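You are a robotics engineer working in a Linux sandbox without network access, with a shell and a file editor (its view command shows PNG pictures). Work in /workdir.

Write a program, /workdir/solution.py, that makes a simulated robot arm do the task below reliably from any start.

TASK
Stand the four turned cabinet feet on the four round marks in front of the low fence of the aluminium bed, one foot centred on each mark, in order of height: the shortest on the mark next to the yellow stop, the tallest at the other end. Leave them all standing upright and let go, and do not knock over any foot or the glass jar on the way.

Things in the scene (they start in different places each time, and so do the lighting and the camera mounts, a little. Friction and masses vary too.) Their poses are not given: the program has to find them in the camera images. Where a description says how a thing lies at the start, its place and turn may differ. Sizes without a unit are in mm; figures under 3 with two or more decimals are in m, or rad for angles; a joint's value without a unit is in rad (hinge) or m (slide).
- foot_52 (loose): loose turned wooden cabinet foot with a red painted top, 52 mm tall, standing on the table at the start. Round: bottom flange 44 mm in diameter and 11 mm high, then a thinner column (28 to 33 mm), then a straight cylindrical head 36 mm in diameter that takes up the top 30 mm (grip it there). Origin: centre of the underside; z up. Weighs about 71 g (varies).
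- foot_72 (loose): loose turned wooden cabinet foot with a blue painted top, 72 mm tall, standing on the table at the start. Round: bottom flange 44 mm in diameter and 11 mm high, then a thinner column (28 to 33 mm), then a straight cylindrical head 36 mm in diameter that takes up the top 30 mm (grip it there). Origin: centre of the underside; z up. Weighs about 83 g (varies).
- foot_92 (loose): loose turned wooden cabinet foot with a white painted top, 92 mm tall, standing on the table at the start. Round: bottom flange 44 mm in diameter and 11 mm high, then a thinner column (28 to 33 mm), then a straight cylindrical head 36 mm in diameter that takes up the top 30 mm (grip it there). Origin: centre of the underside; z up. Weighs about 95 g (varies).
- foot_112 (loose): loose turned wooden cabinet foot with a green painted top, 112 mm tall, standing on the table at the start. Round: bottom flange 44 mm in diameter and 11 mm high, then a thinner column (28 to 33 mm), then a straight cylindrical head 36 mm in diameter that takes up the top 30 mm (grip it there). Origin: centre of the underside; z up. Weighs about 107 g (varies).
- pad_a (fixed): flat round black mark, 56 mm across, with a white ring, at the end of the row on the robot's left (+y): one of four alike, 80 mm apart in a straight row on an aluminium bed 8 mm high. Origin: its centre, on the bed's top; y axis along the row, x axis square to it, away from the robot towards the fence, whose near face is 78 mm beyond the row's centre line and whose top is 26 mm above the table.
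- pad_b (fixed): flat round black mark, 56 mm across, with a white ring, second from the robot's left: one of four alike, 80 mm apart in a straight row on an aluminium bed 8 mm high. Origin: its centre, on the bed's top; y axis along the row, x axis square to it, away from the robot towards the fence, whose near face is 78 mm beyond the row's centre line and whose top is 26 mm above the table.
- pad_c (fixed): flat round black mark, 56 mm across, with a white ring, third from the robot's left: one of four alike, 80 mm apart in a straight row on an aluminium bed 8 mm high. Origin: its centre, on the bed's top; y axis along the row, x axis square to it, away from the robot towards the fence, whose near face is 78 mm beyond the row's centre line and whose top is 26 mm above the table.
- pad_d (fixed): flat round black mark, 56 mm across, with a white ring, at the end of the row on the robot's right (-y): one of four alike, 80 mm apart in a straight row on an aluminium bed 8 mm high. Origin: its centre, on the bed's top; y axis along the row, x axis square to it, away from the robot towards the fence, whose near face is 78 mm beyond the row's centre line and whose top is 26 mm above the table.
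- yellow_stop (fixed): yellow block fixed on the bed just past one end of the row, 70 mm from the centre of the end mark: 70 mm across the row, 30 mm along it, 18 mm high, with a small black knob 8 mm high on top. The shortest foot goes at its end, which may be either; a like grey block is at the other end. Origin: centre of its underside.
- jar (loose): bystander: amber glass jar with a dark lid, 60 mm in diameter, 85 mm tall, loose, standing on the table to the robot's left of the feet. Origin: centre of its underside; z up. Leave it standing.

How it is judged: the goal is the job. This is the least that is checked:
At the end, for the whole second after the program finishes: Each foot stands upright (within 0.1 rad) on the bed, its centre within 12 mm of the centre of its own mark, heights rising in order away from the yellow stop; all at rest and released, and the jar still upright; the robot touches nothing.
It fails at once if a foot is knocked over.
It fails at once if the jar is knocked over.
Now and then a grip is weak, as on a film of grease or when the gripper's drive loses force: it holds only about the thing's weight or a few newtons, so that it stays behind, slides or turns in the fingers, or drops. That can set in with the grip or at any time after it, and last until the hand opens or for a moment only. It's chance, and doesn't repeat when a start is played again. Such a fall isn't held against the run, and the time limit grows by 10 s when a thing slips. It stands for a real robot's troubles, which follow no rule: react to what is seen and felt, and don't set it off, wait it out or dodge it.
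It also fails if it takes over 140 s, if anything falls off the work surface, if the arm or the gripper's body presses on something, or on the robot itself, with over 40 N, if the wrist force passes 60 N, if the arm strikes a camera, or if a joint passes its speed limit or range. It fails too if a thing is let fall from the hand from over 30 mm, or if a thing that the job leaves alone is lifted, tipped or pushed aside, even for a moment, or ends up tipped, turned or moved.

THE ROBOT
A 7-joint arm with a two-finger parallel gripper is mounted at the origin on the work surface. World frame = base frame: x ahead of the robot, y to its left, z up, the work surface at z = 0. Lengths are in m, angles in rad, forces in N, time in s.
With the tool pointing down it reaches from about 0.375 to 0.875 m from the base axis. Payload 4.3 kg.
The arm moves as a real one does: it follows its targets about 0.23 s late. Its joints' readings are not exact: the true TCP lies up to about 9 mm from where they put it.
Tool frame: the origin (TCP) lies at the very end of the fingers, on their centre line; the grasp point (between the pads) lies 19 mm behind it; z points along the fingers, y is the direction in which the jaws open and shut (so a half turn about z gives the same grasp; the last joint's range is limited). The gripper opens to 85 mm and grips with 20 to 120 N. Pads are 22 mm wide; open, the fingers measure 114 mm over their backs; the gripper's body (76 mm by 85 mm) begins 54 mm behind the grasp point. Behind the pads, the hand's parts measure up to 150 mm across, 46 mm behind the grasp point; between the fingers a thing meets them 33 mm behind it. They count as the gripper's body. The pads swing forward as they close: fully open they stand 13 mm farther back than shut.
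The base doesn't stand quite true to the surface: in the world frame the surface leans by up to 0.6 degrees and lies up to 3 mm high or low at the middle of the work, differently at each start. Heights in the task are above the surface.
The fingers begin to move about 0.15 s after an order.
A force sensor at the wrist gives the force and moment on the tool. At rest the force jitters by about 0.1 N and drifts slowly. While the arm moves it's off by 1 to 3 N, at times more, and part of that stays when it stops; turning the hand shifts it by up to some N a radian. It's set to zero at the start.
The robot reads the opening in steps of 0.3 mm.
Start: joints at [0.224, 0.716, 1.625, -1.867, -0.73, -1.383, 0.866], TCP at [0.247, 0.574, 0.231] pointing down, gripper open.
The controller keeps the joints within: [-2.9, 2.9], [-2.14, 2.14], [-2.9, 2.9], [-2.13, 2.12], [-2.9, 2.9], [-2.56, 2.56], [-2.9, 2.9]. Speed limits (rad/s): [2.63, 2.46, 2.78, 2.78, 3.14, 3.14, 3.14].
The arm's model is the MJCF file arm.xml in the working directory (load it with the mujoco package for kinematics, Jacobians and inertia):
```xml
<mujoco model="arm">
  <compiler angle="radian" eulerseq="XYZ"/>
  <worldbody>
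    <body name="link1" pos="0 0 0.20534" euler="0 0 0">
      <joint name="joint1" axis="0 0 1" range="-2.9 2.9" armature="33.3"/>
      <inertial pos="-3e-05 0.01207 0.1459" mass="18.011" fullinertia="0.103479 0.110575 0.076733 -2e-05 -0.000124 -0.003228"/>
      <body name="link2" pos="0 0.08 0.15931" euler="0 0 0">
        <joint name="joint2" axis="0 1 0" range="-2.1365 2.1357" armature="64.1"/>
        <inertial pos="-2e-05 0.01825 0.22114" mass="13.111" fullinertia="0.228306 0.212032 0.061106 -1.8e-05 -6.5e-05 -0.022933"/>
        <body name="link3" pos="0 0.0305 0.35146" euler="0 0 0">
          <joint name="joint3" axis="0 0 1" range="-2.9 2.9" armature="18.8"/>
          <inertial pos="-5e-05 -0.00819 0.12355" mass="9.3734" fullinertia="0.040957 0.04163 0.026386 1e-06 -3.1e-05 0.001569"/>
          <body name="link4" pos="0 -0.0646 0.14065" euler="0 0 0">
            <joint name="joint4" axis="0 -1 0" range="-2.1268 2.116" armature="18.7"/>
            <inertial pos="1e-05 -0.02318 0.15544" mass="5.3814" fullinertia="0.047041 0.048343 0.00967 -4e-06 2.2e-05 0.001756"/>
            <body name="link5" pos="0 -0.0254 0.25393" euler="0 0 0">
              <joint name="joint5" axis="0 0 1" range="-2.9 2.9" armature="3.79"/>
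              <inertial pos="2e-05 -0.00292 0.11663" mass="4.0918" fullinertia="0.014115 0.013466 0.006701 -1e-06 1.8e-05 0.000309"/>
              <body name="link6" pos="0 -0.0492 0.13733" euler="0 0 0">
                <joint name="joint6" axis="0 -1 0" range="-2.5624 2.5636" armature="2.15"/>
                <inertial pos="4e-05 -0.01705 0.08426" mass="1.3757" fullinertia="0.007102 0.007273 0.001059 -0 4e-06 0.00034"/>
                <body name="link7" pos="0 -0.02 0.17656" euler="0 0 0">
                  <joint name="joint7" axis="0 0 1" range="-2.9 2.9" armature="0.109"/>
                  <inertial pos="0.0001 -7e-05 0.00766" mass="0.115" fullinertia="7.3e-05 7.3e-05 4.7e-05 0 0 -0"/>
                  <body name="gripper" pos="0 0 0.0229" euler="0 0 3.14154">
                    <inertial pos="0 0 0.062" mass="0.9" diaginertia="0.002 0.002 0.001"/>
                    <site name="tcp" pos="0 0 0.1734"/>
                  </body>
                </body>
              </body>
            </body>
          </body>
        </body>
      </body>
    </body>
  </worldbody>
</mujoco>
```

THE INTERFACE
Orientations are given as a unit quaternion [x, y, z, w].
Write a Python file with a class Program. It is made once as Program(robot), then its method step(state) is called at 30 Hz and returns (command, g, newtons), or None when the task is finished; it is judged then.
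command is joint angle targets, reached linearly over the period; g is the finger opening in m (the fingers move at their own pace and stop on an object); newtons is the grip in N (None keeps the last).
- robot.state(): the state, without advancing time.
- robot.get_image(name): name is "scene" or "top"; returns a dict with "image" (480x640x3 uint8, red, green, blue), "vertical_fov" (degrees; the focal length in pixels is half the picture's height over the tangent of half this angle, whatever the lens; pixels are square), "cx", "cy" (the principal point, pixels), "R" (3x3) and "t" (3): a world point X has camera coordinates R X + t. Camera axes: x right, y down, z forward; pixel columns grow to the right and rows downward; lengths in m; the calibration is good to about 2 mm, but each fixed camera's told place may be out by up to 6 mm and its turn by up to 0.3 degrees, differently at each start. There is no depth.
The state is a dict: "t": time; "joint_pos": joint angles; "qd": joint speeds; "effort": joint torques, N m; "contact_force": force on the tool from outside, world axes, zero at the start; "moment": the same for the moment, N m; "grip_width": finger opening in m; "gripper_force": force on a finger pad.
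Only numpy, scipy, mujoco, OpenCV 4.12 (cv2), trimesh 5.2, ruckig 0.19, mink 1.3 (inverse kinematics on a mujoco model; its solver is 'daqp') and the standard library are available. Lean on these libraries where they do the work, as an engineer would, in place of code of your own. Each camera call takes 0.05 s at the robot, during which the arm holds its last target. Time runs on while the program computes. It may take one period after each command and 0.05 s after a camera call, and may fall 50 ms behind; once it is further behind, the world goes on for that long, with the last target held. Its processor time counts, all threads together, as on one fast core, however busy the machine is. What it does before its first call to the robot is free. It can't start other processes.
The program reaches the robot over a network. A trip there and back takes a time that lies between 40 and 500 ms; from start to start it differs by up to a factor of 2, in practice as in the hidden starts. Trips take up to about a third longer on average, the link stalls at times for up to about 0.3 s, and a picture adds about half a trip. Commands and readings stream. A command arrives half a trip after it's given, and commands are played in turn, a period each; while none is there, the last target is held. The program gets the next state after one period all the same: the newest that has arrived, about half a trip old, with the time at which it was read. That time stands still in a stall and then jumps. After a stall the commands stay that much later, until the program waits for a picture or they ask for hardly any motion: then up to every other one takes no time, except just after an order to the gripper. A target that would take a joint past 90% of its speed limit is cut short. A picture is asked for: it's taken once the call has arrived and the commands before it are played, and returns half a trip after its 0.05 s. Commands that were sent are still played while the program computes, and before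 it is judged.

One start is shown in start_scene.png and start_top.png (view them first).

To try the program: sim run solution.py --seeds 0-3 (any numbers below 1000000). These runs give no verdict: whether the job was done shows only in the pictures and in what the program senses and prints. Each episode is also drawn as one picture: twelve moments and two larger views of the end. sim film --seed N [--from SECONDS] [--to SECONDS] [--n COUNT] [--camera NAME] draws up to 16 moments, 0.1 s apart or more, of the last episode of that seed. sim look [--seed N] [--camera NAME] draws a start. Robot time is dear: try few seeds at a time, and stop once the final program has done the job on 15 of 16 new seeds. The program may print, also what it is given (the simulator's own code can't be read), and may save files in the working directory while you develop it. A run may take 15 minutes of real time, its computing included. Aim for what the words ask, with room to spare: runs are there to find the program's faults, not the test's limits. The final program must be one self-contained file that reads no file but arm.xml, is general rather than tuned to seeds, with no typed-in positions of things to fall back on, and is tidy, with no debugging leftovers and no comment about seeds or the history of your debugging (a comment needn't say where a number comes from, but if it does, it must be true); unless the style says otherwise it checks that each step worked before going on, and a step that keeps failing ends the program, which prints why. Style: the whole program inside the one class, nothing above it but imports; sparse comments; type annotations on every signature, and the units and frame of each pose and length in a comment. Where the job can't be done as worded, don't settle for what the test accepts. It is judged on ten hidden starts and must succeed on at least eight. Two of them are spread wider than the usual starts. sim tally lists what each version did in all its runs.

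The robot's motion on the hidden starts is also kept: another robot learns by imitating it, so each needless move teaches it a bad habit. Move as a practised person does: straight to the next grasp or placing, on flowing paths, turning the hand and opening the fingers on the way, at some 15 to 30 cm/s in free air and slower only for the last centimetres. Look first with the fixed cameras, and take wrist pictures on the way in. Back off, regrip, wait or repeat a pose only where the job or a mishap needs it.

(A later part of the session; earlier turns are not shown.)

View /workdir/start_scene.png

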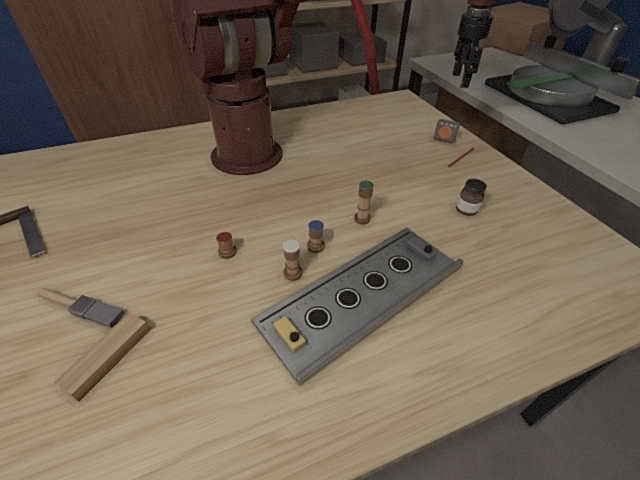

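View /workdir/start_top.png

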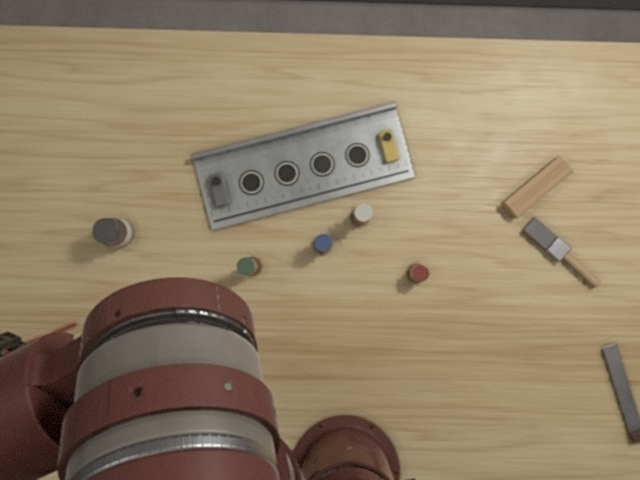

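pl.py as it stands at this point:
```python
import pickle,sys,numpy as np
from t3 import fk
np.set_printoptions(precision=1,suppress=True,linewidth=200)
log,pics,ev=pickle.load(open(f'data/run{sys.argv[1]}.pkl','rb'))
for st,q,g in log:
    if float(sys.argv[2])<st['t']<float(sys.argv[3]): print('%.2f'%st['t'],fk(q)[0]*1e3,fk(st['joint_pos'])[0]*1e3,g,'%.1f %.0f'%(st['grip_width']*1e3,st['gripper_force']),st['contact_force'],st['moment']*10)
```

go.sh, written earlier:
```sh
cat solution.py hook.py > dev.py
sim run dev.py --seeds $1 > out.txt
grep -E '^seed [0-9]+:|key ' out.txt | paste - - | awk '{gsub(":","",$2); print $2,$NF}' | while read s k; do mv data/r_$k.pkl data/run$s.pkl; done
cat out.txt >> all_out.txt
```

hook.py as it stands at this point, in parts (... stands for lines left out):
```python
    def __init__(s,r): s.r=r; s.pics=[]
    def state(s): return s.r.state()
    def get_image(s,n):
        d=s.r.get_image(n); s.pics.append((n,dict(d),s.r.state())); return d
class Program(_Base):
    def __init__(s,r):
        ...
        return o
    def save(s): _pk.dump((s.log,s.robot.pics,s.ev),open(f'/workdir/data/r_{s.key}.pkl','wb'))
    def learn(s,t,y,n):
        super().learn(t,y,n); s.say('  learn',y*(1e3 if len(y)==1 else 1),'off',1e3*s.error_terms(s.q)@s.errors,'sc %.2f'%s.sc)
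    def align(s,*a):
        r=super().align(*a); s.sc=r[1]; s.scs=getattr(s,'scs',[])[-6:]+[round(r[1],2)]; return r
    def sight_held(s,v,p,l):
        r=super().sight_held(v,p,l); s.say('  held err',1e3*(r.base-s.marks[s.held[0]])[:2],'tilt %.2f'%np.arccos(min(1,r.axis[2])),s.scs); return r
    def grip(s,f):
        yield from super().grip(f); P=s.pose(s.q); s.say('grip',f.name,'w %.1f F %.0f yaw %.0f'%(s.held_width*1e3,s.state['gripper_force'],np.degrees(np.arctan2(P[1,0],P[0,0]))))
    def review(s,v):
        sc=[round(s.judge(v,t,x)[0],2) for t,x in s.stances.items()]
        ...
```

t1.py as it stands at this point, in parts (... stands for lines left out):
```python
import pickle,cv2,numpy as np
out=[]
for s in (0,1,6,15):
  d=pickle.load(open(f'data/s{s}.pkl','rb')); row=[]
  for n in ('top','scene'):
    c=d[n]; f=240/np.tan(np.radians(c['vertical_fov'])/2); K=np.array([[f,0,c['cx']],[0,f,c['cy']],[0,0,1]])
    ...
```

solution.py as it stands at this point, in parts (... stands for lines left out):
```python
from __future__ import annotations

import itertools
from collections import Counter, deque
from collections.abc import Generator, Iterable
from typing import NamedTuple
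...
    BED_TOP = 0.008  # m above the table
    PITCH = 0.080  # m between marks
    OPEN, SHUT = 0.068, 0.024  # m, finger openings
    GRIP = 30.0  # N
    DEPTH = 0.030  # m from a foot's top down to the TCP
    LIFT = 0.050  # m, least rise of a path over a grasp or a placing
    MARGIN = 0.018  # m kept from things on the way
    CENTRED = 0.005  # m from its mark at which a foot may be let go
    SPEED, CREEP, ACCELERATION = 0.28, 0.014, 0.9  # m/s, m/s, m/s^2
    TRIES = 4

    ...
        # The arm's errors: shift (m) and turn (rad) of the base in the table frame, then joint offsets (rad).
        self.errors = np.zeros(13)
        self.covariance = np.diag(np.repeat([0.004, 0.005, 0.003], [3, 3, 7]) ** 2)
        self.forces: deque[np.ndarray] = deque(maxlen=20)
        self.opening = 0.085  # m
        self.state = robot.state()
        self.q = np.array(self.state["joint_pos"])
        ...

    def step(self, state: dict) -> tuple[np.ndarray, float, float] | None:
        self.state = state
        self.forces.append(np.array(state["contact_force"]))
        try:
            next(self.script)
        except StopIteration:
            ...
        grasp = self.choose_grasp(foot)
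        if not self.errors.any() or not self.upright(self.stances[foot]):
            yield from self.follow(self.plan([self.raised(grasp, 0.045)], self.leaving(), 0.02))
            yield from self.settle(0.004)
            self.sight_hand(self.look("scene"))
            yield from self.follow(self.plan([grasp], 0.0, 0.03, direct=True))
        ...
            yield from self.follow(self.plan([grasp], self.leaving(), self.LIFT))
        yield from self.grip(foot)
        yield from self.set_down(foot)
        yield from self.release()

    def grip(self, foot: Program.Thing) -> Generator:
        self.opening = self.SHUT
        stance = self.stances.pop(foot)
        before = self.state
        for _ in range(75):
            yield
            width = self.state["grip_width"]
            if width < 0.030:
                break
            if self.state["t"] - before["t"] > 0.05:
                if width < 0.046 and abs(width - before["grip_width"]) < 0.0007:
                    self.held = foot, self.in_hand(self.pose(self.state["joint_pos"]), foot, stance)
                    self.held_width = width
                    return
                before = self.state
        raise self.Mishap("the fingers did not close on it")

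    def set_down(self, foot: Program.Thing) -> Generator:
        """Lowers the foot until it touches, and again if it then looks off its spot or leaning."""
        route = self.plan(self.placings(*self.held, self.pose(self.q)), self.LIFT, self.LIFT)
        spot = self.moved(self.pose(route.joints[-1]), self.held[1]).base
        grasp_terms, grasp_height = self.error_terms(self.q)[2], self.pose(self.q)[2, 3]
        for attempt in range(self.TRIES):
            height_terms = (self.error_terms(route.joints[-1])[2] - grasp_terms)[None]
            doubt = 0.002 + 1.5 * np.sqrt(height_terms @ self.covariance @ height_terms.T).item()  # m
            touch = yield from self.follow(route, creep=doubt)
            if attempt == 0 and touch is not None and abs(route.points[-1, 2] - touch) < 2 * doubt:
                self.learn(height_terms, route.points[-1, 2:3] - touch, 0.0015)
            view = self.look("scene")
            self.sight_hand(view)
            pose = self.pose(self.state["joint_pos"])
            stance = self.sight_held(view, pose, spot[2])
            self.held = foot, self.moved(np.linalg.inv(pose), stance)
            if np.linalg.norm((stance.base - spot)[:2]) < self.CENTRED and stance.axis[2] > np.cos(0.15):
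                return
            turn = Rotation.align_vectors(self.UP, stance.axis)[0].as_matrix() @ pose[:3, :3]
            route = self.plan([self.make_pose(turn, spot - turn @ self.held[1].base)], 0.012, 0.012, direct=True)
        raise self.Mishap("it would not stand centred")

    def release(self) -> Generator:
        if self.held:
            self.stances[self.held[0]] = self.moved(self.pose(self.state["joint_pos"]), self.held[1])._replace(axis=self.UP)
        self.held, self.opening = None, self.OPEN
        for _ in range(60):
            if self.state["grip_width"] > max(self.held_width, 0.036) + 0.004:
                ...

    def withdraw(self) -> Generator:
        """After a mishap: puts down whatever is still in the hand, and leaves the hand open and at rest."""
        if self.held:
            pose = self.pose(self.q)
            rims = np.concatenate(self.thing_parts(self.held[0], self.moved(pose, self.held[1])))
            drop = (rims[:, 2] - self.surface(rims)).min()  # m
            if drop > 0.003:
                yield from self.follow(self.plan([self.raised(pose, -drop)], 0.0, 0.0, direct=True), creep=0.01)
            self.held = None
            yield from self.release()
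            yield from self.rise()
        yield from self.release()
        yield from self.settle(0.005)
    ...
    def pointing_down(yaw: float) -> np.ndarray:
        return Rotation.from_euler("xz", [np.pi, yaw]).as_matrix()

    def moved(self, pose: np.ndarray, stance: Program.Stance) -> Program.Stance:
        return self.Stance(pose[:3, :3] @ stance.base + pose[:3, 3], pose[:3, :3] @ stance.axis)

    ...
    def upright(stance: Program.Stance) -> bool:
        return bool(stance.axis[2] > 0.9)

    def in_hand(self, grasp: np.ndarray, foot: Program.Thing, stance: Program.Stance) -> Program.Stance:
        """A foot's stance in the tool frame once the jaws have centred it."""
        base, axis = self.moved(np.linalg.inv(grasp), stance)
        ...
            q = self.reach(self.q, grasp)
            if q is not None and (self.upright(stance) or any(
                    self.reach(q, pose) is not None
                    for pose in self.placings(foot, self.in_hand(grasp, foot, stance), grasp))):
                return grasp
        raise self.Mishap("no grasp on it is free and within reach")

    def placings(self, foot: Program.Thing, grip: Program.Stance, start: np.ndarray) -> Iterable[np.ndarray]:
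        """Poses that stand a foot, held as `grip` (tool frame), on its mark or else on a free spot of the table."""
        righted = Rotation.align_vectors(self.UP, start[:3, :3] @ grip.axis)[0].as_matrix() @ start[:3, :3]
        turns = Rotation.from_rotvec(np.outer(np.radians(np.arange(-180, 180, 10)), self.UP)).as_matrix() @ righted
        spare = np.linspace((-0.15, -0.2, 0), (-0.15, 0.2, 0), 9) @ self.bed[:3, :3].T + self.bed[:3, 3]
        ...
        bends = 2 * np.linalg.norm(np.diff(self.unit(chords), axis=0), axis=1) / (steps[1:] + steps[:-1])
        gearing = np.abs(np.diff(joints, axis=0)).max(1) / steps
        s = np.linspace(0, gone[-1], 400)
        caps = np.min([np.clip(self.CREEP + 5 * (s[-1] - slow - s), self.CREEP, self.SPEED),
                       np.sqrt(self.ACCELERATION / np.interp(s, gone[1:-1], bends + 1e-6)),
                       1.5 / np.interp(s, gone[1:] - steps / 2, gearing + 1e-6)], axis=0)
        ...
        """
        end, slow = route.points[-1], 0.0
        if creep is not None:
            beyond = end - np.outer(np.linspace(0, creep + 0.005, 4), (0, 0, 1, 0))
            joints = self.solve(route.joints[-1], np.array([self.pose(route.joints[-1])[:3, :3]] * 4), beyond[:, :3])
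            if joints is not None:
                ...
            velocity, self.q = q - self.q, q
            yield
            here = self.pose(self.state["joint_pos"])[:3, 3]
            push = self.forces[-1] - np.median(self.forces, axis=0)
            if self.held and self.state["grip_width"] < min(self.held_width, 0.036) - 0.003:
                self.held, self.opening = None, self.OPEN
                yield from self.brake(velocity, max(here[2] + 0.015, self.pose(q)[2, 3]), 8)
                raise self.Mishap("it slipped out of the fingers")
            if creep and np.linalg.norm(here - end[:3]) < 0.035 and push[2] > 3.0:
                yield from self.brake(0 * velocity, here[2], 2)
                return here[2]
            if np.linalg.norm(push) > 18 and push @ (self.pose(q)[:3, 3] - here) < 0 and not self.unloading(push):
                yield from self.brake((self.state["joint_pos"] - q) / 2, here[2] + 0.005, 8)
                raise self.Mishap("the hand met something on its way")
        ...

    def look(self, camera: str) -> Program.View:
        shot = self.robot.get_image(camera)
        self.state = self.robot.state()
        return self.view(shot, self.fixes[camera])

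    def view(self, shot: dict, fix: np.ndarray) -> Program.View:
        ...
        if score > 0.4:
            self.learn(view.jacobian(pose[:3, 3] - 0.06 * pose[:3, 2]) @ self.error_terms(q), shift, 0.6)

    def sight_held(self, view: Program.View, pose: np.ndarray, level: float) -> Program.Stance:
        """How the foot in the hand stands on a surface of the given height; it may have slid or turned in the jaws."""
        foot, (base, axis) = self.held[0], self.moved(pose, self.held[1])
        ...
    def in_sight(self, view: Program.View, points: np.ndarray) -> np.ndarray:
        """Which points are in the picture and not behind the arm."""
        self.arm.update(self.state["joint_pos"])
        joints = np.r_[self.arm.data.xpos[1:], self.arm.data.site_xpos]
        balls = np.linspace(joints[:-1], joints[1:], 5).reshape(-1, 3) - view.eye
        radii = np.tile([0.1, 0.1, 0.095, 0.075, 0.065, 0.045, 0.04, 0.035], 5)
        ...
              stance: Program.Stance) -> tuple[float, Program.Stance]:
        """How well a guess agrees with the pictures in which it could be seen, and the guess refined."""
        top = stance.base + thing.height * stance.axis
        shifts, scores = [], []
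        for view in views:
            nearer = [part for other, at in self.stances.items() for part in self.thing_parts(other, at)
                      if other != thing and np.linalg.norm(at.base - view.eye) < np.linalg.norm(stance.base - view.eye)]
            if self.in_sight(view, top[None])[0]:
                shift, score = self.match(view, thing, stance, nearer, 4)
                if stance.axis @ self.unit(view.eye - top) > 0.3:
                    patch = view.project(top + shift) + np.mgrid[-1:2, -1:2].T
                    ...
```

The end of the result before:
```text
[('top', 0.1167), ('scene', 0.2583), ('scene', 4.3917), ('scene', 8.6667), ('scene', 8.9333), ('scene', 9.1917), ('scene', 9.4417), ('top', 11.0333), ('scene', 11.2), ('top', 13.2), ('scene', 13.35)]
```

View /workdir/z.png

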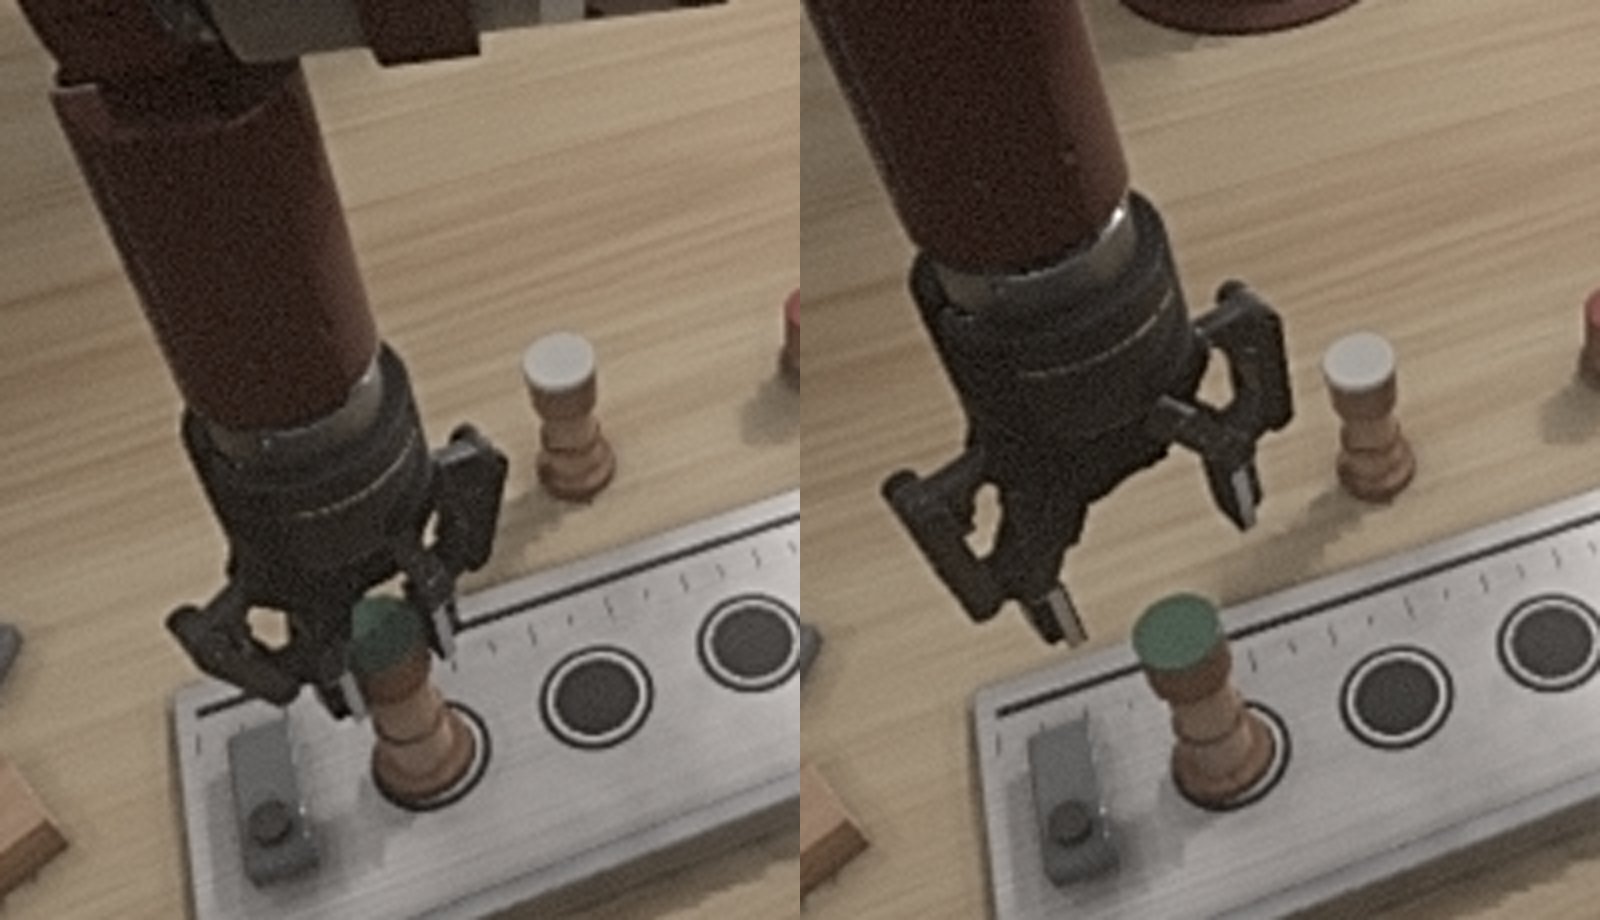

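```bash
cd /workdir; cat > ed.py <<'E'
import re
s=open('solution.py').read()
def rep(a,b):
    global s
    assert s.count(a)==1,(s.count(a),a); s=s.replace(a,b)
def fn(name,new):
    global s
    m=re.search(r'(    @staticmethod\n)?    def '+name+r'\(.*?\n(?=\n    (def |@|# ----)|\Z)',s,re.S); assert m,name
    s=s[:m.start()]+new.lstrip('\n')+s[m.end()+(0 if new else 1):]
def save(): open('solution.py','w').write(s)
E
python - <<'E'
from ed import *
rep("GRIP = 30.0","GRIP = 20.0")
rep("    CENTRED = 0.005  # m from its mark at which a foot may be let go\n","    HOVER = 0.026  # m over its spot at which a carried foot is looked at\n    CENTRED = 0.007  # m from its mark within which a foot counts as placed\n")
rep("0.28, 0.014, 0.9","0.28, 0.007, 0.8")
rep("Counter, deque","Counter")
rep("        self.forces: deque[np.ndarray] = deque(maxlen=20)\n","        self.force_drift = np.zeros(3)  # N\n")
rep('''        self.forces.append(np.array(state["contact_force"]))\n''','''        self.force_drift += 0.15 * np.clip(state["contact_force"] - self.force_drift, -1, 1)\n''')
rep("self.settle(0.004)","self.settle(0.008)")
fn('grip','''
    def grip(self, foot: Program.Thing) -> Generator:
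        yield from self.settle(0.009)
        self.opening = self.SHUT
        yield
        self.sight_hand(self.look("scene"))  # before the fingers begin to move
        stance, before = self.stances.pop(foot), self.state
        for _ in range(75):
            yield
            width = self.state["grip_width"]
            if width < 0.030:
                break
            if self.state["t"] > before["t"] + self.DT / 2:
                if width < 0.046 and abs(width - before["grip_width"]) < 0.0005:
                    self.held = foot, self.in_hand(self.pose(self.state["joint_pos"]), stance)
                    self.held_width = width
                    return
                before = self.state
        raise self.Mishap("the fingers did not close on it")
''')
rep("grasp: np.ndarray, foot: Program.Thing, stance","grasp: np.ndarray, stance")
rep("self.in_hand(grasp, foot, stance)","self.in_hand(grasp, stance)")
fn('set_down','''
    def set_down(self, foot: Program.Thing) -> Generator:
        """Carries the foot over its spot, looks how it hangs in the fingers, and lowers it until it touches."""
        grasp_terms = self.error_terms(self.q)[2:]
        goals = (self.raised(pose, self.HOVER) for pose in self.placings(*self.held, self.pose(self.q)))
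        route = self.plan(goals, self.LIFT, self.LIFT - self.HOVER)
        hover = self.pose(route.joints[-1])
        spot = self.moved(hover, self.held[1]).base - self.HOVER * self.UP
        yield from self.follow(route)
        yield from self.settle(0.01)

        view = self.look("scene")
        self.sight_hand(view)
        self.sight_held(view)
        base, axis = self.held[1]  # tool frame
        turn = self.righted(hover[:3, :3], axis)
        route = self.plan([self.make_pose(turn, spot - turn @ base)], 0.0, 0.015, direct=True)
        terms = self.error_terms(route.joints[-1])[2:] - grasp_terms
        doubt = 0.0005 + 1.5 * np.sqrt(terms @ self.covariance @ terms.T).item()  # m, in the height of the touch
        touch = yield from self.follow(route, creep=doubt)
        if touch is not None and abs(route.points[-1, 2] - touch) < doubt + 0.004:
            self.learn(terms, route.points[-1, 2:3] - touch, 0.0015)
        self.stances[foot] = self.Stance(spot, self.UP)
''')
rep('''        if self.held:
            self.stances[self.held[0]] = self.moved(self.pose(self.state["joint_pos"]), self.held[1])._replace(axis=self.UP)
''','')
rep('''            self.held = None
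            yield from self.release()
''','''            yield from self.release()
''')
rep('''    def moved(self''','''    def righted(self, turn: np.ndarray, axis: np.ndarray) -> np.ndarray:
        """The hand's orientation nearest to `turn` in which `axis` (tool frame) points up."""
        return Rotation.align_vectors(self.UP, turn @ axis)[0].as_matrix() @ turn

    def moved(self''')
rep("righted = Rotation.align_vectors(self.UP, start[:3, :3] @ grip.axis)[0].as_matrix() @ start[:3, :3]","righted = self.righted(start[:3, :3], grip.axis)")
rep("push = self.forces[-1] - np.median(self.forces, axis=0)","push, lead = self.state[\"contact_force\"] - self.force_drift, self.pose(q)[:3, 3] - here")
rep('''push[2] > 3.0:
                yield from self.brake(0 * velocity, here[2], 2)
''','''push[2] > 2.5:
                self.opening = self.OPEN
                yield from self.brake(0 * velocity, here[2] + 0.001, 1)
''')
rep("if np.linalg.norm(push) > 18 and push @ (self.pose(q)[:3, 3] - here) < 0 and not self.unloading(push):","if np.linalg.norm(lead) > 0.005 and push @ self.unit(lead) < -15:")
fn('unloading','')
rep("        caps = np.min([np.clip(self.CREEP + 5 * (s[-1] - slow - s), self.CREEP, self.SPEED),","        last = self.CREEP if slow else 0.03  # m/s\n        caps = np.min([np.clip(last + 5 * (s[-1] - slow - s), last, self.SPEED), 0.05 + 5 * s,")
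rep("creep + 0.005, 4)","creep + 0.006, 4)")
rep('''        self.state = self.robot.state()
        return self.view''','''        state = self.robot.state()  # read a moment after the picture was taken
        self.state = {**state, "joint_pos": state["joint_pos"] - 0.025 * state["qd"]}
        return self.view''')
fn('sight_held','''
    def sight_held(self, view: Program.View) -> None:
        """Corrects the foot's stance in the hand: it may have slid down or, if it was picked up lying, turned."""
        pose = self.pose(self.state["joint_pos"])
        foot, (base, axis) = self.held[0], self.moved(pose, self.held[1])
        covers, fits = self.hand_parts(), []
        for angle in np.linspace(-1.2, 1.2, 13) if abs(self.held[1].axis[0]) > 0.2 else [0.0]:
            turned = Rotation.from_rotvec(angle * pose[:3, 1]).apply(axis)
            guess = self.Stance(base + (foot.height - 0.015) * (axis - turned), turned)
            shift, score = self.match(view, foot, guess, covers, 12)
            fits.append((score - 0.5 * min(abs(angle), 0.2), shift, guess))
        score, shift, (base, axis) = max(fits, key=lambda fit: fit[0])
        ray = base + foot.height / 2 * axis - view.eye
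        slid = shift - ray * (shift @ ray) / (ray[:2] @ ray[:2])  # looks the same as the level shift
        if score > 0.25:
            base = base + (slid if slid[2] < -0.005 else shift)
            self.held = foot, self.moved(np.linalg.inv(pose), self.Stance(base, axis))
''')
rep("joints = np.r_[self.arm.data.xpos[1:], self.arm.data.site_xpos]","joints = np.r_[self.arm.data.xpos[1:], self.arm.data.xipos[-1:]]")
rep("shift, score = self.match(view, thing, stance, nearer, 4)","shift, score = self.match(view, thing, stance, nearer + hand, 4)")
rep("        shifts, scores = [], []\n","        hand = self.hand_parts() if np.linalg.norm(self.pose(self.q)[:3, 3] - top) < 0.2 else []\n        shifts, scores = [], []\n")
save()
h=open('hook.py').read()
a=h.index("    def sight_held"); b=h.index("    def grip")
h=h[:a]+'''    def sight_held(s,v):
        o=s.held[1]; s.ev.append(('held',len(s.robot.pics),s.held[0].name,tuple(o),s.errors.copy())); super().sight_held(v); P=s.pose(s.q); s.say('  held shift',1e3*P[:3,:3]@(s.held[1].base-o.base),'turn %.2f sc %.2f'%(np.linalg.norm(o.axis-s.held[1].axis),s.sc))
    def release(s):
        yield from super().release()
        F=np.array([l[0]['contact_force'][2] for l in s.log[s.i0:]]); s.say('  released; peak at grip %.0f, at touch %.0f'%(F[:20].max(),F[-20:].max())); s.save()
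    i0=0
'''+h[b:]
h=h.replace("yield from super().grip(f);","yield from super().grip(f); s.i0=len(s.log)-3;")
h=h.replace("'sc %.2f'%s.sc)","'sc %.2f'%s.sc,'v',1e3*s.error_terms(s.q)[:,6:]@s.state['qd'])")
h=h.replace("s.pics.append((n,dict(d),s.r.state()))","s.pics.append((n,dict(d),s.r.state()))")
open('hook.py','w').write(h)
E
cat > t8.py <<'E'
exec(open('t6.py').read().split('for f in')[0])
for s in (7,8,14):
    P=Program(R(pickle.load(open(f'data/s{s}.pkl','rb')))); P.first_look(); V=[P.look(c) for c in P.fixes]
    for g in P.standing_guesses(V,P.jar,False):
        if g.base[1]>.3: print(s,g.base,P.judge(V,P.jar,g)[0],[P.in_sight(v,g.base[None]+[0,0,.085]) for v in V],[P.match(v,P.jar,g,[],4)[1] for v in V])
E
OMP_NUM_THREADS=1 python t8.py; sh go.sh 0-1; cat out.txt
```

```text
7 [0.37 0.35 0.  ] 0.14135409479660238 [array([False]), array([ True])] [0.2111051231622696, 0.22721333801746368]
7 [0.26 0.53 0.  ] 0.07857146409901376 [array([False]), array([ True])] [0.1538204550743103, 0.14247733354568481]
8 [0.3  0.38 0.  ] 0.0682793103713993 [array([False]), array([ True])] [0.22879081964492798, 0.10834275186061859]
8 [0.31 0.32 0.  ] 0.05919653711348849 [array([False]), array([ True])] [0.2037363350391388, 0.09648019075393677]
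8 [0.31 0.35 0.  ] 0.056334636427829 [array([False]), array([ True])] [0.21400508284568787, 0.09178295731544495]
8 [0.28 0.44 0.  ] 0.1529553201286175 [array([False]), array([ True])] [0.2128717601299286, 0.2786422669887543]
8 [0.38 0.37 0.  ] 0.3362554952409706 [array([False]), array([ True])] [0.24349726736545563, 0.32679763436317444]
14 [0.56 0.39 0.  ] 0.24929369996359493 [array([ True]), array([ True])] [0.32252365350723267, 0.40453025698661804]
14 [0.32 0.36 0.  ] 0.04224393241619836 [array([False]), array([ True])] [0.2601625621318817, 0.06694918870925903]
14 [0.31 0.38 0.  ] 0.03598720242993606 [array([False]), array([ True])] [0.2602752447128296, 0.05789921060204506]
seed 0: ran (33.48 s, 0.36 s of it while the program computed)
  peaks (forces smoothed over 0.04 s; joint_speed as a share of its limit): {'wrist_N': 42.62, 'joint_speed': 0.51}
  printed:
    key 96416
    4.39   learn [ 1.  -0.2] off [0.2 1.8 0.1] sc 0.69 v [  2.6  -6.5 -11.9]
    5.35   learn [0.  0.2] off [0.5 1.7 0.1] sc 0.68 v [11.6 -0.7 -8.2]
    5.65 grip foot_112 w 35.6 F 22 yaw 20
    7.74   learn [-1.5  0.2] off [0.9 0.2 1.1] sc 0.65 v [  6.8  -2.  -23.9]
    7.74   held shift [-1.5 -0.9 -0. ] turn 0.00 sc 0.46
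    9.27   learn [1.] off [1.5 0.2 1.8] sc 0.46 v [ 0.6  0.9 -4.1]
    9.54   released; peak at grip 13, at touch 19
    11.74   learn [1.  0.2] off [3.8 1.3 2.5] sc 0.67 v [ 7.2 -0.1 -2.3]
    12.05 grip foot_92 w 35.2 F 21 yaw 10
    14.24   learn [0.8 0.2] off [4.5 0.9 4.2] sc 0.63 v [  0.4  -2.  -19.6]
    14.24   held shift [ 0.1  2.8 -0. ] turn 0.00 sc 0.62
    15.51   learn [-0.5] off [4.5 0.8 4. ] sc 0.62 v [ 5.4 -0.9 -3.1]
    15.78   released; peak at grip 21, at touch 28
    18.90   learn [1. 0.] off [7.2 3.3 4.7] sc 0.65 v [-8.1  4.4 -9. ]
    19.19 grip foot_72 w 35.6 F 21 yaw -40
    21.82   learn [ 0.5 -0.5] off [6.3 1.3 5.6] sc 0.65 v [  4.3  -5.5 -15.9]
    21.82   held shift [-0.4 -0.8 -0. ] turn 0.00 sc 0.61
    23.54   learn [1.2] off [6.6 1.2 5.8] sc 0.61 v [ 3.6 -1.6 -1.9]
    23.98   released; peak at grip 23, at touch 42
    26.44   learn [0.  0.2] off [7.3 2.5 4.5] sc 0.64 v [ 4.7  4.9 -1.9]
    26.74 grip foot_52 w 35.6 F 21 yaw -40
    28.97   learn [ 0.  -0.2] off [6.7 1.7 5.6] sc 0.65 v [13.1  1.7 -0.2]
    28.97   held shift [0.2 0.4 0. ] turn 0.00 sc 0.61
    30.36   learn [0.3] off [6.9 1.7 5.6] sc 0.61 v [ 0.2  0.2 -0.5]
    30.77   released; peak at grip 16, at touch 42
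    32.14 review [ 1.9 -1.6] [ 2.7 -2.2] [ 0.8 -0.8] [1.6 0. ] 0.47 0.49 0.43 0.42 0.53
    Done: all four feet stand on their marks.
seed 1: ran (37.93 s, 0.55 s of it while the program computed)
  peaks (forces smoothed over 0.04 s; joint_speed as a share of its limit): {'wrist_N': 37.44, 'joint_speed': 0.54}
  printed:
    key 89983
    4.70   learn [ 1.  -0.8] off [-0.6  2.1  0.6] sc 0.69 v [  6.3  -6.1 -14.7]
    5.64   learn [0.2 0.2] off [-0.3  2.2  0.5] sc 0.67 v [  8.   -3.3 -10.4]
    5.97 grip foot_112 w 35.9 F 20 yaw 30
    8.90   learn [ 2.8 -1. ] off [2.7 5.1 3.9] sc 0.67 v [  4.4  12.4 -16.5]
    8.90   held shift [-3.3  2.3 -0. ] turn 0.00 sc 0.62
    10.53   learn [0.8] off [3.1 4.9 4.3] sc 0.62 v [ 2.9 -0.5 -2.5]
    10.77   released; peak at grip 16, at touch 20
    13.38   learn [1. 0.] off [3.8 5.6 3.9] sc 0.72 v [ 6.6 10.8 -2.7]
    13.68 grip foot_92 w 35.2 F 22 yaw -0
    foot_92: it slipped out of the fingers
    14.78   released; peak at grip 9, at touch 1
    15.06 review [-107.4 -213.4] [-201.3 -313.4] None [1.7 2.6] 0.54 0.5 0.49 0.56
    15.06 find ('foot_92', array([408.1, 169. ,   0. ]), array([ 0.,  0., 10.]), np.float64(0.51))
    16.98   learn [0.5 0. ] off [4.2 5.9 4.1] sc 0.72 v [ 6.3  3.6 -6. ]
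    17.28 grip foot_92 w 35.6 F 22 yaw -10
    19.66   learn [-0.2 -1.2] off [3.2 5.5 5.3] sc 0.72 v [ 11.2   0.8 -27.5]
    19.66   held shift [-1.2  1.9 -0. ] turn 0.00 sc 0.66
    21.37   learn [2.5] off [3.7 5.4 5.7] sc 0.66 v [ 1.9 -1.4 -3.4]
    21.60   released; peak at grip 39, at touch 26
    24.18   learn [0.2 0. ] off [4.7 3.6 3.8] sc 0.71 v [11.2 -6.2 -2.6]
    24.48 grip foot_72 w 35.6 F 21 yaw -30
    27.52   learn [ 0.5 -0.2] off [3.6 5.9 5.9] sc 0.67 v [  0.1   2.3 -21.8]
    27.52   held shift [-1.3  2.2 -0. ] turn 0.00 sc 0.63
    29.02   learn [1.2] off [4.  5.9 6.2] sc 0.63 v [ 0.9 -0.3 -6.6]
    29.29   released; peak at grip 20, at touch 2
    31.43   learn [0.2 0. ] off [4.9 5.3 4.8] sc 0.69 v [10.3 -2.4 -0.3]
    31.73 grip foot_52 w 35.6 F 20 yaw -40
    33.95   learn [-0.2 -0.5] off [3.1 6.5 6.2] sc 0.65 v [ 19.4   7.6 -12.5]
    33.95   held shift [-0.6  0.5 -0. ] turn 0.00 sc 0.64
    35.31   learn [0.6] off [3.4 6.6 6.2] sc 0.64 v [ 4.2 -1.1 -1.8]
    35.54   released; peak at grip 22, at touch 30
    36.59 review [2.2 1. ] [ 1.4 -0.4] [ 5.  -1.4] [2.7 2.1] 0.27 0.51 0.5 0.51 0.5
    Done: all four feet stand on their marks.
seed 0 drawn, picture: /workdir/pics/film_21_0.png
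seed 1 drawn, picture: /workdir/pics/film_21_1.png
2 run
```

View /workdir/pics/film_21_1.png

```bash
cd /workdir; python pl.py 0 29.9 31.0 | cut -c1-95; echo; python pl.py 0 23.35 24.1 | cut -c1-95; echo; python pl.py 1 16.9 17.8| cut -c1-95; echo; python pl.py 1 14.1 15.1 | cut -c1-95; sim tally
```

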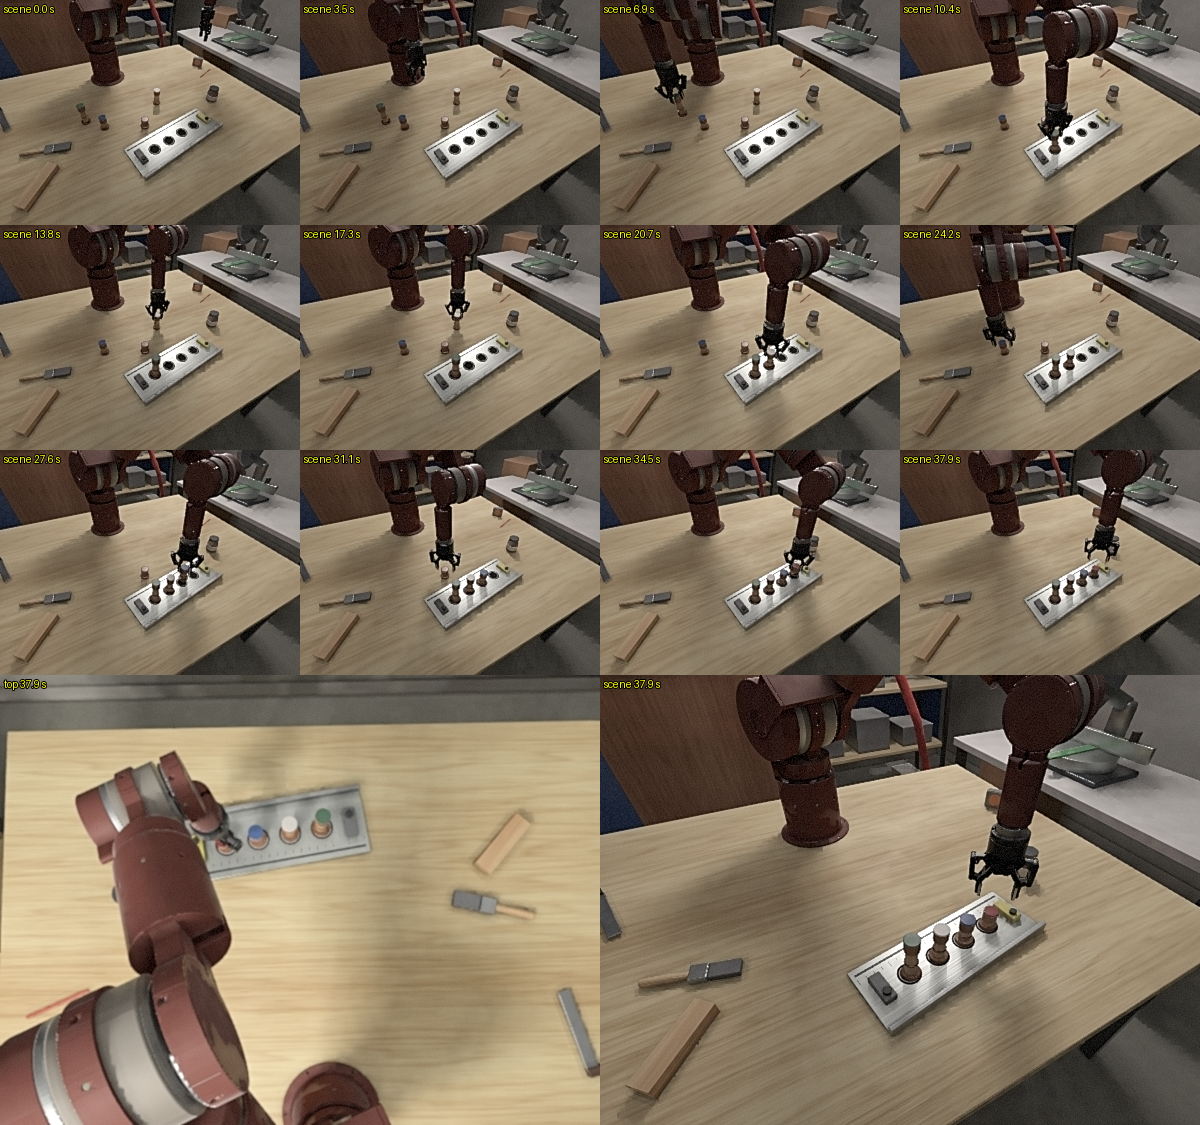

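```text
29.91 [686.6  41.5  24.4] [687.1  41.5  27.6] 0.024 35.6 20 [  4.2 -10.9  -1.1] [-3.7 -1.3 -1.2
29.93 [686.6  41.5  24.2] [687.   41.6  27.4] 0.024 35.6 20 [  4.2 -10.9  -0.6] [-3.7 -1.2 -1.3
29.98 [686.6  41.5  24. ] [687.1  41.6  27.1] 0.024 35.6 20 [  4.2 -10.7  -0.6] [-3.8 -1.3 -1.2
30.00 [686.6  41.5  23.7] [687.1  41.5  27. ] 0.024 35.6 20 [  4.2 -11.   -0.8] [-3.7 -1.3 -1.2
30.03 [686.6  41.5  23.5] [687.1  41.6  26.7] 0.024 35.6 20 [  4.3 -11.3  -0.6] [-3.8 -1.4 -1.3
30.06 [686.6  41.5  23.3] [687.2  41.6  26.5] 0.024 35.6 20 [  4.4 -11.2  -0.4] [-3.8 -1.4 -1.2
30.10 [686.6  41.5  23. ] [687.2  41.6  26.2] 0.024 35.6 20 [  4.3 -11.4  -0.3] [-3.7 -1.3 -1.3
30.14 [686.6  41.5  22.8] [687.2  41.6  25.8] 0.024 35.6 20 [  4.4 -11.1  -0.2] [-3.7 -1.4 -1.3
30.15 [686.6  41.5  22.6] [687.1  41.6  25.7] 0.024 35.6 20 [  4.2 -11.3  -0.3] [-3.6 -1.4 -1.3
30.15 [686.6  41.5  22.3] [687.1  41.6  25.7] 0.024 35.6 20 [  4.2 -11.3  -0.3] [-3.6 -1.4 -1.3
30.15 [686.6  41.5  22.1] [687.1  41.6  25.7] 0.024 35.6 20 [  4.2 -11.3  -0.3] [-3.6 -1.4 -1.3
30.15 [686.6  41.5  21.9] [687.1  41.6  25.7] 0.024 35.6 20 [  4.2 -11.3  -0.3] [-3.6 -1.4 -1.3
30.15 [686.6  41.5  21.6] [687.1  41.6  25.7] 0.024 35.6 20 [  4.2 -11.3  -0.3] [-3.6 -1.4 -1.3
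30.32 [686.6  41.5  25.4] [687.   41.6  24.4] 0.068 35.6 24 [ 0.6 -6.9 35.3] [ 1.7  6.3 -1.1]
30.36 [686.6  41.5  25.4] [687.   41.6  24.5] 0.068 35.6 24 [ 0.6 -6.9 35.1] [ 1.7  6.3 -1.2]
30.40 [686.6  41.5  25.4] [687.1  41.6  24.5] 0.068 35.6 24 [ 0.8 -6.8 35.2] [ 1.8  6.4 -1.2]
30.43 [686.6  41.5  25.4] [687.   41.6  24.4] 0.068 35.6 24 [ 0.7 -6.7 35. ] [ 1.7  6.4 -1.2]
30.47 [686.6  41.5  25.4] [687.   41.5  24.5] 0.068 35.6 24 [ 0.8 -6.6 35. ] [ 1.7  6.3 -1.2]
30.50 [686.6  41.5  25.4] [687.   41.6  24.4] 0.068 35.6 24 [ 0.6 -6.8 35.1] [ 1.6  6.8 -1.2]
30.53 [686.6  41.5  25.4] [687.1  41.6  24.5] 0.068 35.6 24 [-0.7 -8.7 35.6] [-1.8  9.4 -1.2]
30.56 [686.6  41.5  25.4] [687.1  41.5  24.4] 0.068 35.6 24 [-1.6 -9.9 35.2] [-3.9 10.7 -1.2]
30.61 [686.6  41.5  25.4] [687.2  41.5  24.4] 0.068 35.6 24 [ -2.4 -10.6  38.7] [-5.4 12.6 -1.2
30.62 [686.6  41.5  25.4] [687.3  41.6  24.4] 0.068 35.6 24 [ -3.  -10.5  41.6] [-5.2 13.3 -1.3
30.67 [686.6  41.5  25.4] [687.3  41.5  24.4] 0.068 35.6 24 [ -2.8 -10.3  42.4] [-5.  13.2 -1.3
30.71 [686.6  41.5  25.4] [687.2  41.6  24.4] 0.068 35.6 24 [ -2.8 -10.2  42.3] [-5.  13.2 -1.2
30.73 [686.6  41.5  25.4] [687.2  41.6  24.2] 0.068 37.0 0 [  4.5 -10.8   0.5] [-3.4 -1.6 -1.2]
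30.77 [686.6  41.5  25.5] [687.1  41.6  24.2] 0.068 41.5 0 [  4.4 -11.2   1.1] [-3.8 -1.5 -1.2]
30.79 [686.6  41.5  25.9] [687.1  41.7  24.2] 0.068 45.0 0 [  4.  -10.9   0. ] [-3.7 -1.3 -1.2]
30.84 [686.6  41.5  26.7] [687.   41.6  24.2] 0.068 52.4 0 [  4.4 -11.1   0.3] [-3.6 -1.4 -1.3]
30.88 [686.6  41.5  27.9] [687.1  41.6  24.2] 0.068 57.2 0 [  4.4 -11.2   0.4] [-3.7 -1.4 -1.1]
30.91 [686.6  41.5  29.8] [687.   41.6  24.1] 0.068 62.1 0 [  4.1 -11.2   0.3] [-3.7 -1.4 -1.2]
30.93 [686.6  41.5  32.3] [687.   41.6  24.2] 0.068 65.6 0 [  4.4 -11.2   0.3] [-3.8 -1.4 -1.2]
30.98 [686.6  41.5  35.3] [687.   41.6  24.2] 0.068 67.7 0 [  4.  -11.4   0.4] [-3.7 -1.4 -1.3]

23.38 [684.3 -37.9  43.3] [684.4 -38.2  46.9] 0.024 35.6 20 [  4.2 -11.   -0.8] [-3.7 -1.3 -1.2
23.41 [684.3 -37.9  43.1] [684.4 -38.2  46.7] 0.024 35.6 20 [  4.1 -11.1  -0.7] [-3.6 -1.4 -1.2
23.45 [684.3 -37.9  42.9] [684.4 -38.2  46.4] 0.024 35.6 20 [  4.  -11.1  -0.6] [-3.6 -1.3 -1.3
23.48 [684.3 -37.9  42.6] [684.3 -38.2  46.1] 0.024 35.6 20 [  4.3 -11.3  -0.6] [-3.7 -1.4 -1.2
23.50 [684.3 -37.9  47. ] [684.3 -38.2  46. ] 0.068 35.6 20 [  4.6 -11.3   2.4] [-4.4 -1.8 -1.3
23.54 [684.3 -37.9  47. ] [684.4 -38.3  45.7] 0.068 35.6 22 [  4.2 -13.5  19.9] [-8.4 -0.3 -1.4
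23.57 [684.3 -37.9  47. ] [684.5 -38.3  45.7] 0.068 35.6 23 [  0.5 -11.3  28.3] [-4.2  6.1 -1.3
23.62 [684.3 -37.9  47. ] [684.5 -38.4  45.7] 0.068 35.6 23 [-0.1 -9.  27.8] [ 0.3  6.6 -1.3]
23.64 [684.3 -37.9  47. ] [684.5 -38.3  45.7] 0.068 35.6 23 [ 0.  -8.9 27.9] [ 0.6  6.6 -1.4]
23.68 [684.3 -37.9  47. ] [684.6 -38.3  45.8] 0.068 35.6 23 [-0.  -9.1 28.1] [ 0.5  6.7 -1.4]
23.72 [684.3 -37.9  47. ] [684.6 -38.3  45.7] 0.068 35.6 23 [-1.6 -9.9 29. ] [-2.7 10.3 -1.8]
23.74 [684.3 -37.9  47. ] [684.6 -38.4  45.6] 0.068 35.6 23 [ -2.2 -10.3  33.8] [-3.5 12.5 -1.4
23.78 [684.3 -37.9  47. ] [684.7 -38.4  45.6] 0.068 35.6 24 [ -3.2 -11.3  39.7] [-5.6 13.9 -1.8
23.80 [684.3 -37.9  47. ] [684.7 -38.4  45.5] 0.068 35.6 23 [ -0.4 -13.1  31.3] [-9.1  8.9 -1.3
23.81 [684.3 -37.9  47. ] [684.6 -38.4  45.4] 0.068 35.6 24 [ -1.9 -12.4  35.6] [-7.7 10.6 -1.2
23.87 [684.3 -37.9  47. ] [684.8 -38.4  45.4] 0.068 35.6 24 [ -4.  -11.6  41.7] [-6.9 14.7 -1.4
23.92 [684.3 -37.9  47. ] [684.8 -38.4  45.4] 0.068 35.9 4 [  4.9 -12.8   7.9] [-6.  -0.2 -1.2]
23.94 [684.3 -37.9  47. ] [684.7 -38.3  45.1] 0.068 39.1 0 [  4.1 -10.6  -1.2] [-3.5 -0.8 -1.2]
23.98 [684.3 -37.9  47.1] [684.7 -38.4  45.2] 0.068 43.6 0 [  4.5 -11.6   0.2] [-3.8 -1.4 -1.2]
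24.01 [684.3 -37.9  47.4] [684.7 -38.3  45.2] 0.068 48.5 0 [  4.2 -11.2   0.3] [-3.7 -1.4 -1.2]
24.03 [684.3 -37.9  48.2] [684.7 -38.3  45.2] 0.068 52.4 0 [  4.4 -11.5  -0.3] [-3.8 -1.4 -1.2]
24.06 [684.3 -37.9  49.5] [684.7 -38.3  45.2] 0.068 56.2 0 [  4.5 -11.2  -0.4] [-3.8 -1.5 -1.2]
24.06 [684.3 -37.9  51.4] [684.7 -38.3  45.2] 0.068 56.2 0 [  4.5 -11.2  -0.4] [-3.8 -1.5 -1.2]
24.06 [684.3 -37.9  53.8] [684.7 -38.3  45.2] 0.068 56.2 0 [  4.5 -11.2  -0.4] [-3.8 -1.5 -1.2]
24.06 [684.3 -37.9  56.9] [684.7 -38.3  45.2] 0.068 56.2 0 [  4.5 -11.2  -0.4] [-3.8 -1.5 -1.2]
24.06 [684.3 -38.   60.5] [684.7 -38.3  45.2] 0.068 56.2 0 [  4.5 -11.2  -0.4] [-3.8 -1.5 -1.2]
24.06 [684.4 -38.   64.6] [684.7 -38.3  45.2] 0.068 56.2 0 [  4.5 -11.2  -0.4] [-3.8 -1.5 -1.2]
24.06 [684.4 -38.   69.1] [684.7 -38.3  45.2] 0.068 56.2 0 [  4.5 -11.2  -0.4] [-3.8 -1.5 -1.2]

17.02 [404.4 163.5  58.1] [404.5 163.7  59.7] 0.024 68.1 0 [-5.9  0.1 -0. ] [-0.   0.3 -0.4]
17.05 [404.4 163.5  58.1] [404.7 163.8  59.7] 0.024 65.6 0 [-5.8  0.2  0. ] [ 0.   0.3 -0.4]
17.08 [404.4 163.5  58.1] [404.9 163.9  59.7] 0.024 61.1 0 [-5.9  0.  -0. ] [ 0.   0.3 -0.4]
17.11 [404.4 163.5  58.1] [405.  164.   59.7] 0.024 57.2 0 [-5.9  0.2  0.1] [ 0.   0.3 -0.4]
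17.15 [404.4 163.5  58.1] [405.2 164.   59.7] 0.024 51.3 0 [-5.7  0.4  0. ] [-0.   0.4 -0.6]
17.18 [404.4 163.5  58.1] [405.2 164.   59.7] 0.024 46.1 0 [-6.1  0.5  0.1] [ 0.   0.2 -0.3]
17.22 [404.4 163.5  58.1] [405.2 164.   59.6] 0.024 41.2 0 [-5.9  0.4  0.1] [ 0.   0.3 -0.4]
17.25 [404.4 163.5  58.1] [405.2 163.9  59.5] 0.024 35.9 2 [-6.1  1.   1.1] [ 2.1  0.3 -0.4]
17.28 [404.4 163.5  58.2] [405.2 163.9  59.4] 0.024 35.6 22 [-6.6  2.9 30.1] [ 5.5  2.2 -0.4]
17.31 [404.4 163.5  58.6] [405.2 163.8  59.3] 0.024 35.6 23 [-6.7  2.8 32.3] [ 4.1  2.6 -0.6]
17.35 [404.4 163.5  59.4] [405.3 163.8  59.3] 0.024 35.6 23 [-7.8  4.2 38.8] [ 7.3  4.3 -0.6]
17.38 [404.4 163.5  60.6] [405.2 163.8  59.3] 0.024 35.6 23 [-8.   4.6 37.9] [ 7.5  4.6 -0.6]
17.42 [404.4 163.4  62.5] [405.3 163.8  59.3] 0.024 35.6 23 [-7.9  4.1 37.4] [ 6.8  4.3 -0.7]
17.44 [404.4 163.5  64.9] [405.2 163.8  59.3] 0.024 35.6 23 [-7.7  3.5 37.4] [ 5.7  4.  -0.7]
17.48 [404.4 163.5  68. ] [405.2 163.8  59.3] 0.024 35.6 23 [-7.6  3.4 37.2] [ 5.2  3.9 -0.7]
17.51 [404.4 163.5  71.6] [405.2 163.8  59.3] 0.024 35.6 23 [-7.6  3.4 37. ] [ 5.3  3.8 -0.7]
17.52 [404.5 163.5  75.7] [405.2 163.8  59.3] 0.024 35.6 23 [-7.5  3.3 37.2] [ 5.2  3.9 -0.8]
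17.52 [404.5 163.5  80.1] [405.2 163.8  59.3] 0.024 35.6 23 [-7.5  3.3 37.2] [ 5.2  3.9 -0.8]
17.62 [404.5 163.5  84.6] [405.3 163.8  59.4] 0.024 35.6 21 [-7.8  1.3 15.4] [ 0.8  4.  -0.7]
17.65 [404.5 163.5  88.7] [405.4 163.9  59.8] 0.024 35.2 20 [-5.6  0.2 -1.5] [ 0.2  0.  -0.4]
17.68 [404.5 163.6  92.4] [405.4 164.   60.5] 0.024 35.2 20 [-6.   0.4 -1.7] [ 0.2  0.2 -0.4]
17.71 [405.1 163.4  95.7] [405.1 163.8  61.2] 0.024 35.2 20 [-5.4  1.1 -1.9] [ 0.3  0.2 -0.4]
17.75 [407.  162.8  98.3] [404.4 163.4  63. ] 0.024 35.2 20 [-5.7  0.4 -1.3] [ 0.1  0.2 -0.4]
17.78 [409.8 161.9 100.4] [403.5 163.   65. ] 0.024 35.2 20 [-5.6  0.5 -1.7] [-0.1  0.4 -0.2]

14.11 [406.5 164.1  96.1] [405.7 164.1  62.1] 0.024 35.9 4 [-4.7 -0.  -0.7] [ 0.8  0.1 -0.4]
14.15 [408.3 163.5  98.7] [404.5 163.4  64.7] 0.024 35.9 4 [-4.5 -0.1 -0.8] [ 0.4  0.2 -0.3]
14.18 [410.9 162.7 100.7] [403.9 163.1  66.8] 0.024 35.9 3 [-4.6  0.1 -0.1] [ 0.4  0.3 -0.3]
14.21 [414.3 161.6 102.5] [403.2 162.9  70. ] 0.024 35.9 3 [-5.2 -0.2 -0.1] [ 0.6  0.4 -0.3]
14.24 [418.6 160.3 104.1] [402.7 162.9  73.7] 0.024 35.9 3 [-5.3 -0.1  0.1] [ 0.4  0.3 -0.4]
14.28 [423.6 158.7 105.5] [402.4 163.1  77.6] 0.024 35.9 3 [-5.5 -0.   0.1] [ 0.4  0.3 -0.2]
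14.30 [429.5 156.9 106.7] [402.3 163.2  80.6] 0.024 35.6 3 [-5.2 -0.2 -0.4] [ 0.3  0.5 -0.4]
14.34 [436.  154.8 107.8] [402.4 163.5  85.5] 0.024 35.6 4 [-6.  -0.   0.3] [ 0.4  0.7 -0.3]
14.38 [443.1 152.6 108.6] [403.3 163.5  90.3] 0.024 32.5 0 [-6.2 -0.3  0.6] [ 0.2  0.9 -0.3]
14.42 [447.7 151.1 108.9] [405.  163.4  93.8] 0.068 27.2 0 [-6.2 -0.1 -0.3] [ 0.2  0.9 -0.3]
14.43 [450.6 150.  108.9] [406.2 163.3  95.4] 0.068 25.1 0 [-6.1  0.4 -0.3] [ 0.2  0.9 -0.3]
14.47 [452.6 149.3 108.9] [410.1 162.8  99.1] 0.068 24.1 0 [-6.5  0.9  0.1] [ 0.2  0.8 -0.4]
14.51 [453.8 148.9 108.8] [414.  162.  101.5] 0.068 24.1 0 [-5.9  0.8 -0.3] [ 0.3  0.8 -0.2]
14.55 [454.6 148.6 108.7] [420.  160.6 104. ] 0.068 24.1 0 [-6.3  0.4 -0.1] [ 0.2  0.7 -0.4]
14.57 [455.2 148.4 108.7] [424.  159.7 105.4] 0.068 24.1 0 [-6.2  0.9  0.1] [ 0.2  0.6 -0.3]
14.61 [455.5 148.3 108.7] [429.7 158.3 107. ] 0.068 24.1 0 [-5.2  0.3  0.5] [ 0.1  0.3 -0.4]
14.65 [455.7 148.2 108.6] [436.8 156.4 108.4] 0.068 25.5 0 [-5.  -0.5  0.5] [ 0.   0.2 -0.4]
14.68 [455.7 148.2 108.6] [441.9 154.9 108.9] 0.068 30.0 0 [-4.7 -0.1  0.5] [ 0.1 -0.  -0.2]
14.72 [455.7 148.2 108.6] [446.2 153.4 109.1] 0.068 34.9 0 [-4.9 -0.3  0.7] [-0.1 -0.2 -0.3]
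14.75 [455.7 148.2 108.6] [449.5 152.  108.8] 0.068 39.8 0 [-4.4 -0.3 -0.2] [ 0.1 -0.3 -0.4]
14.78 [455.7 148.2 108.7] [451.7 150.7 108.4] 0.068 44.7 0 [-4.5 -0.4  0.2] [-0.  -0.2 -0.3]
version 1, probe.py: 16 runs, on seeds 0-15; peak wrist force 0 N, highest fall 0 mm, largest shift of a thing to be left alone 0 mm
version 2, probe2.py: 1 runs, on seeds 1; peak wrist force 1 N, highest fall 0 mm, largest shift of a thing to be left alone 0 mm
version 3, dev.py: 2 runs, on seeds 0-1; peak wrist force 60 N, highest fall 0 mm, largest shift of a thing to be left alone 0 mm
version 4, dev.py: 2 runs, on seeds 0-1; peak wrist force 43 N, highest fall 0 mm, largest shift of a thing to be left alone 0 mm
The program as it stands hasn't run.
```

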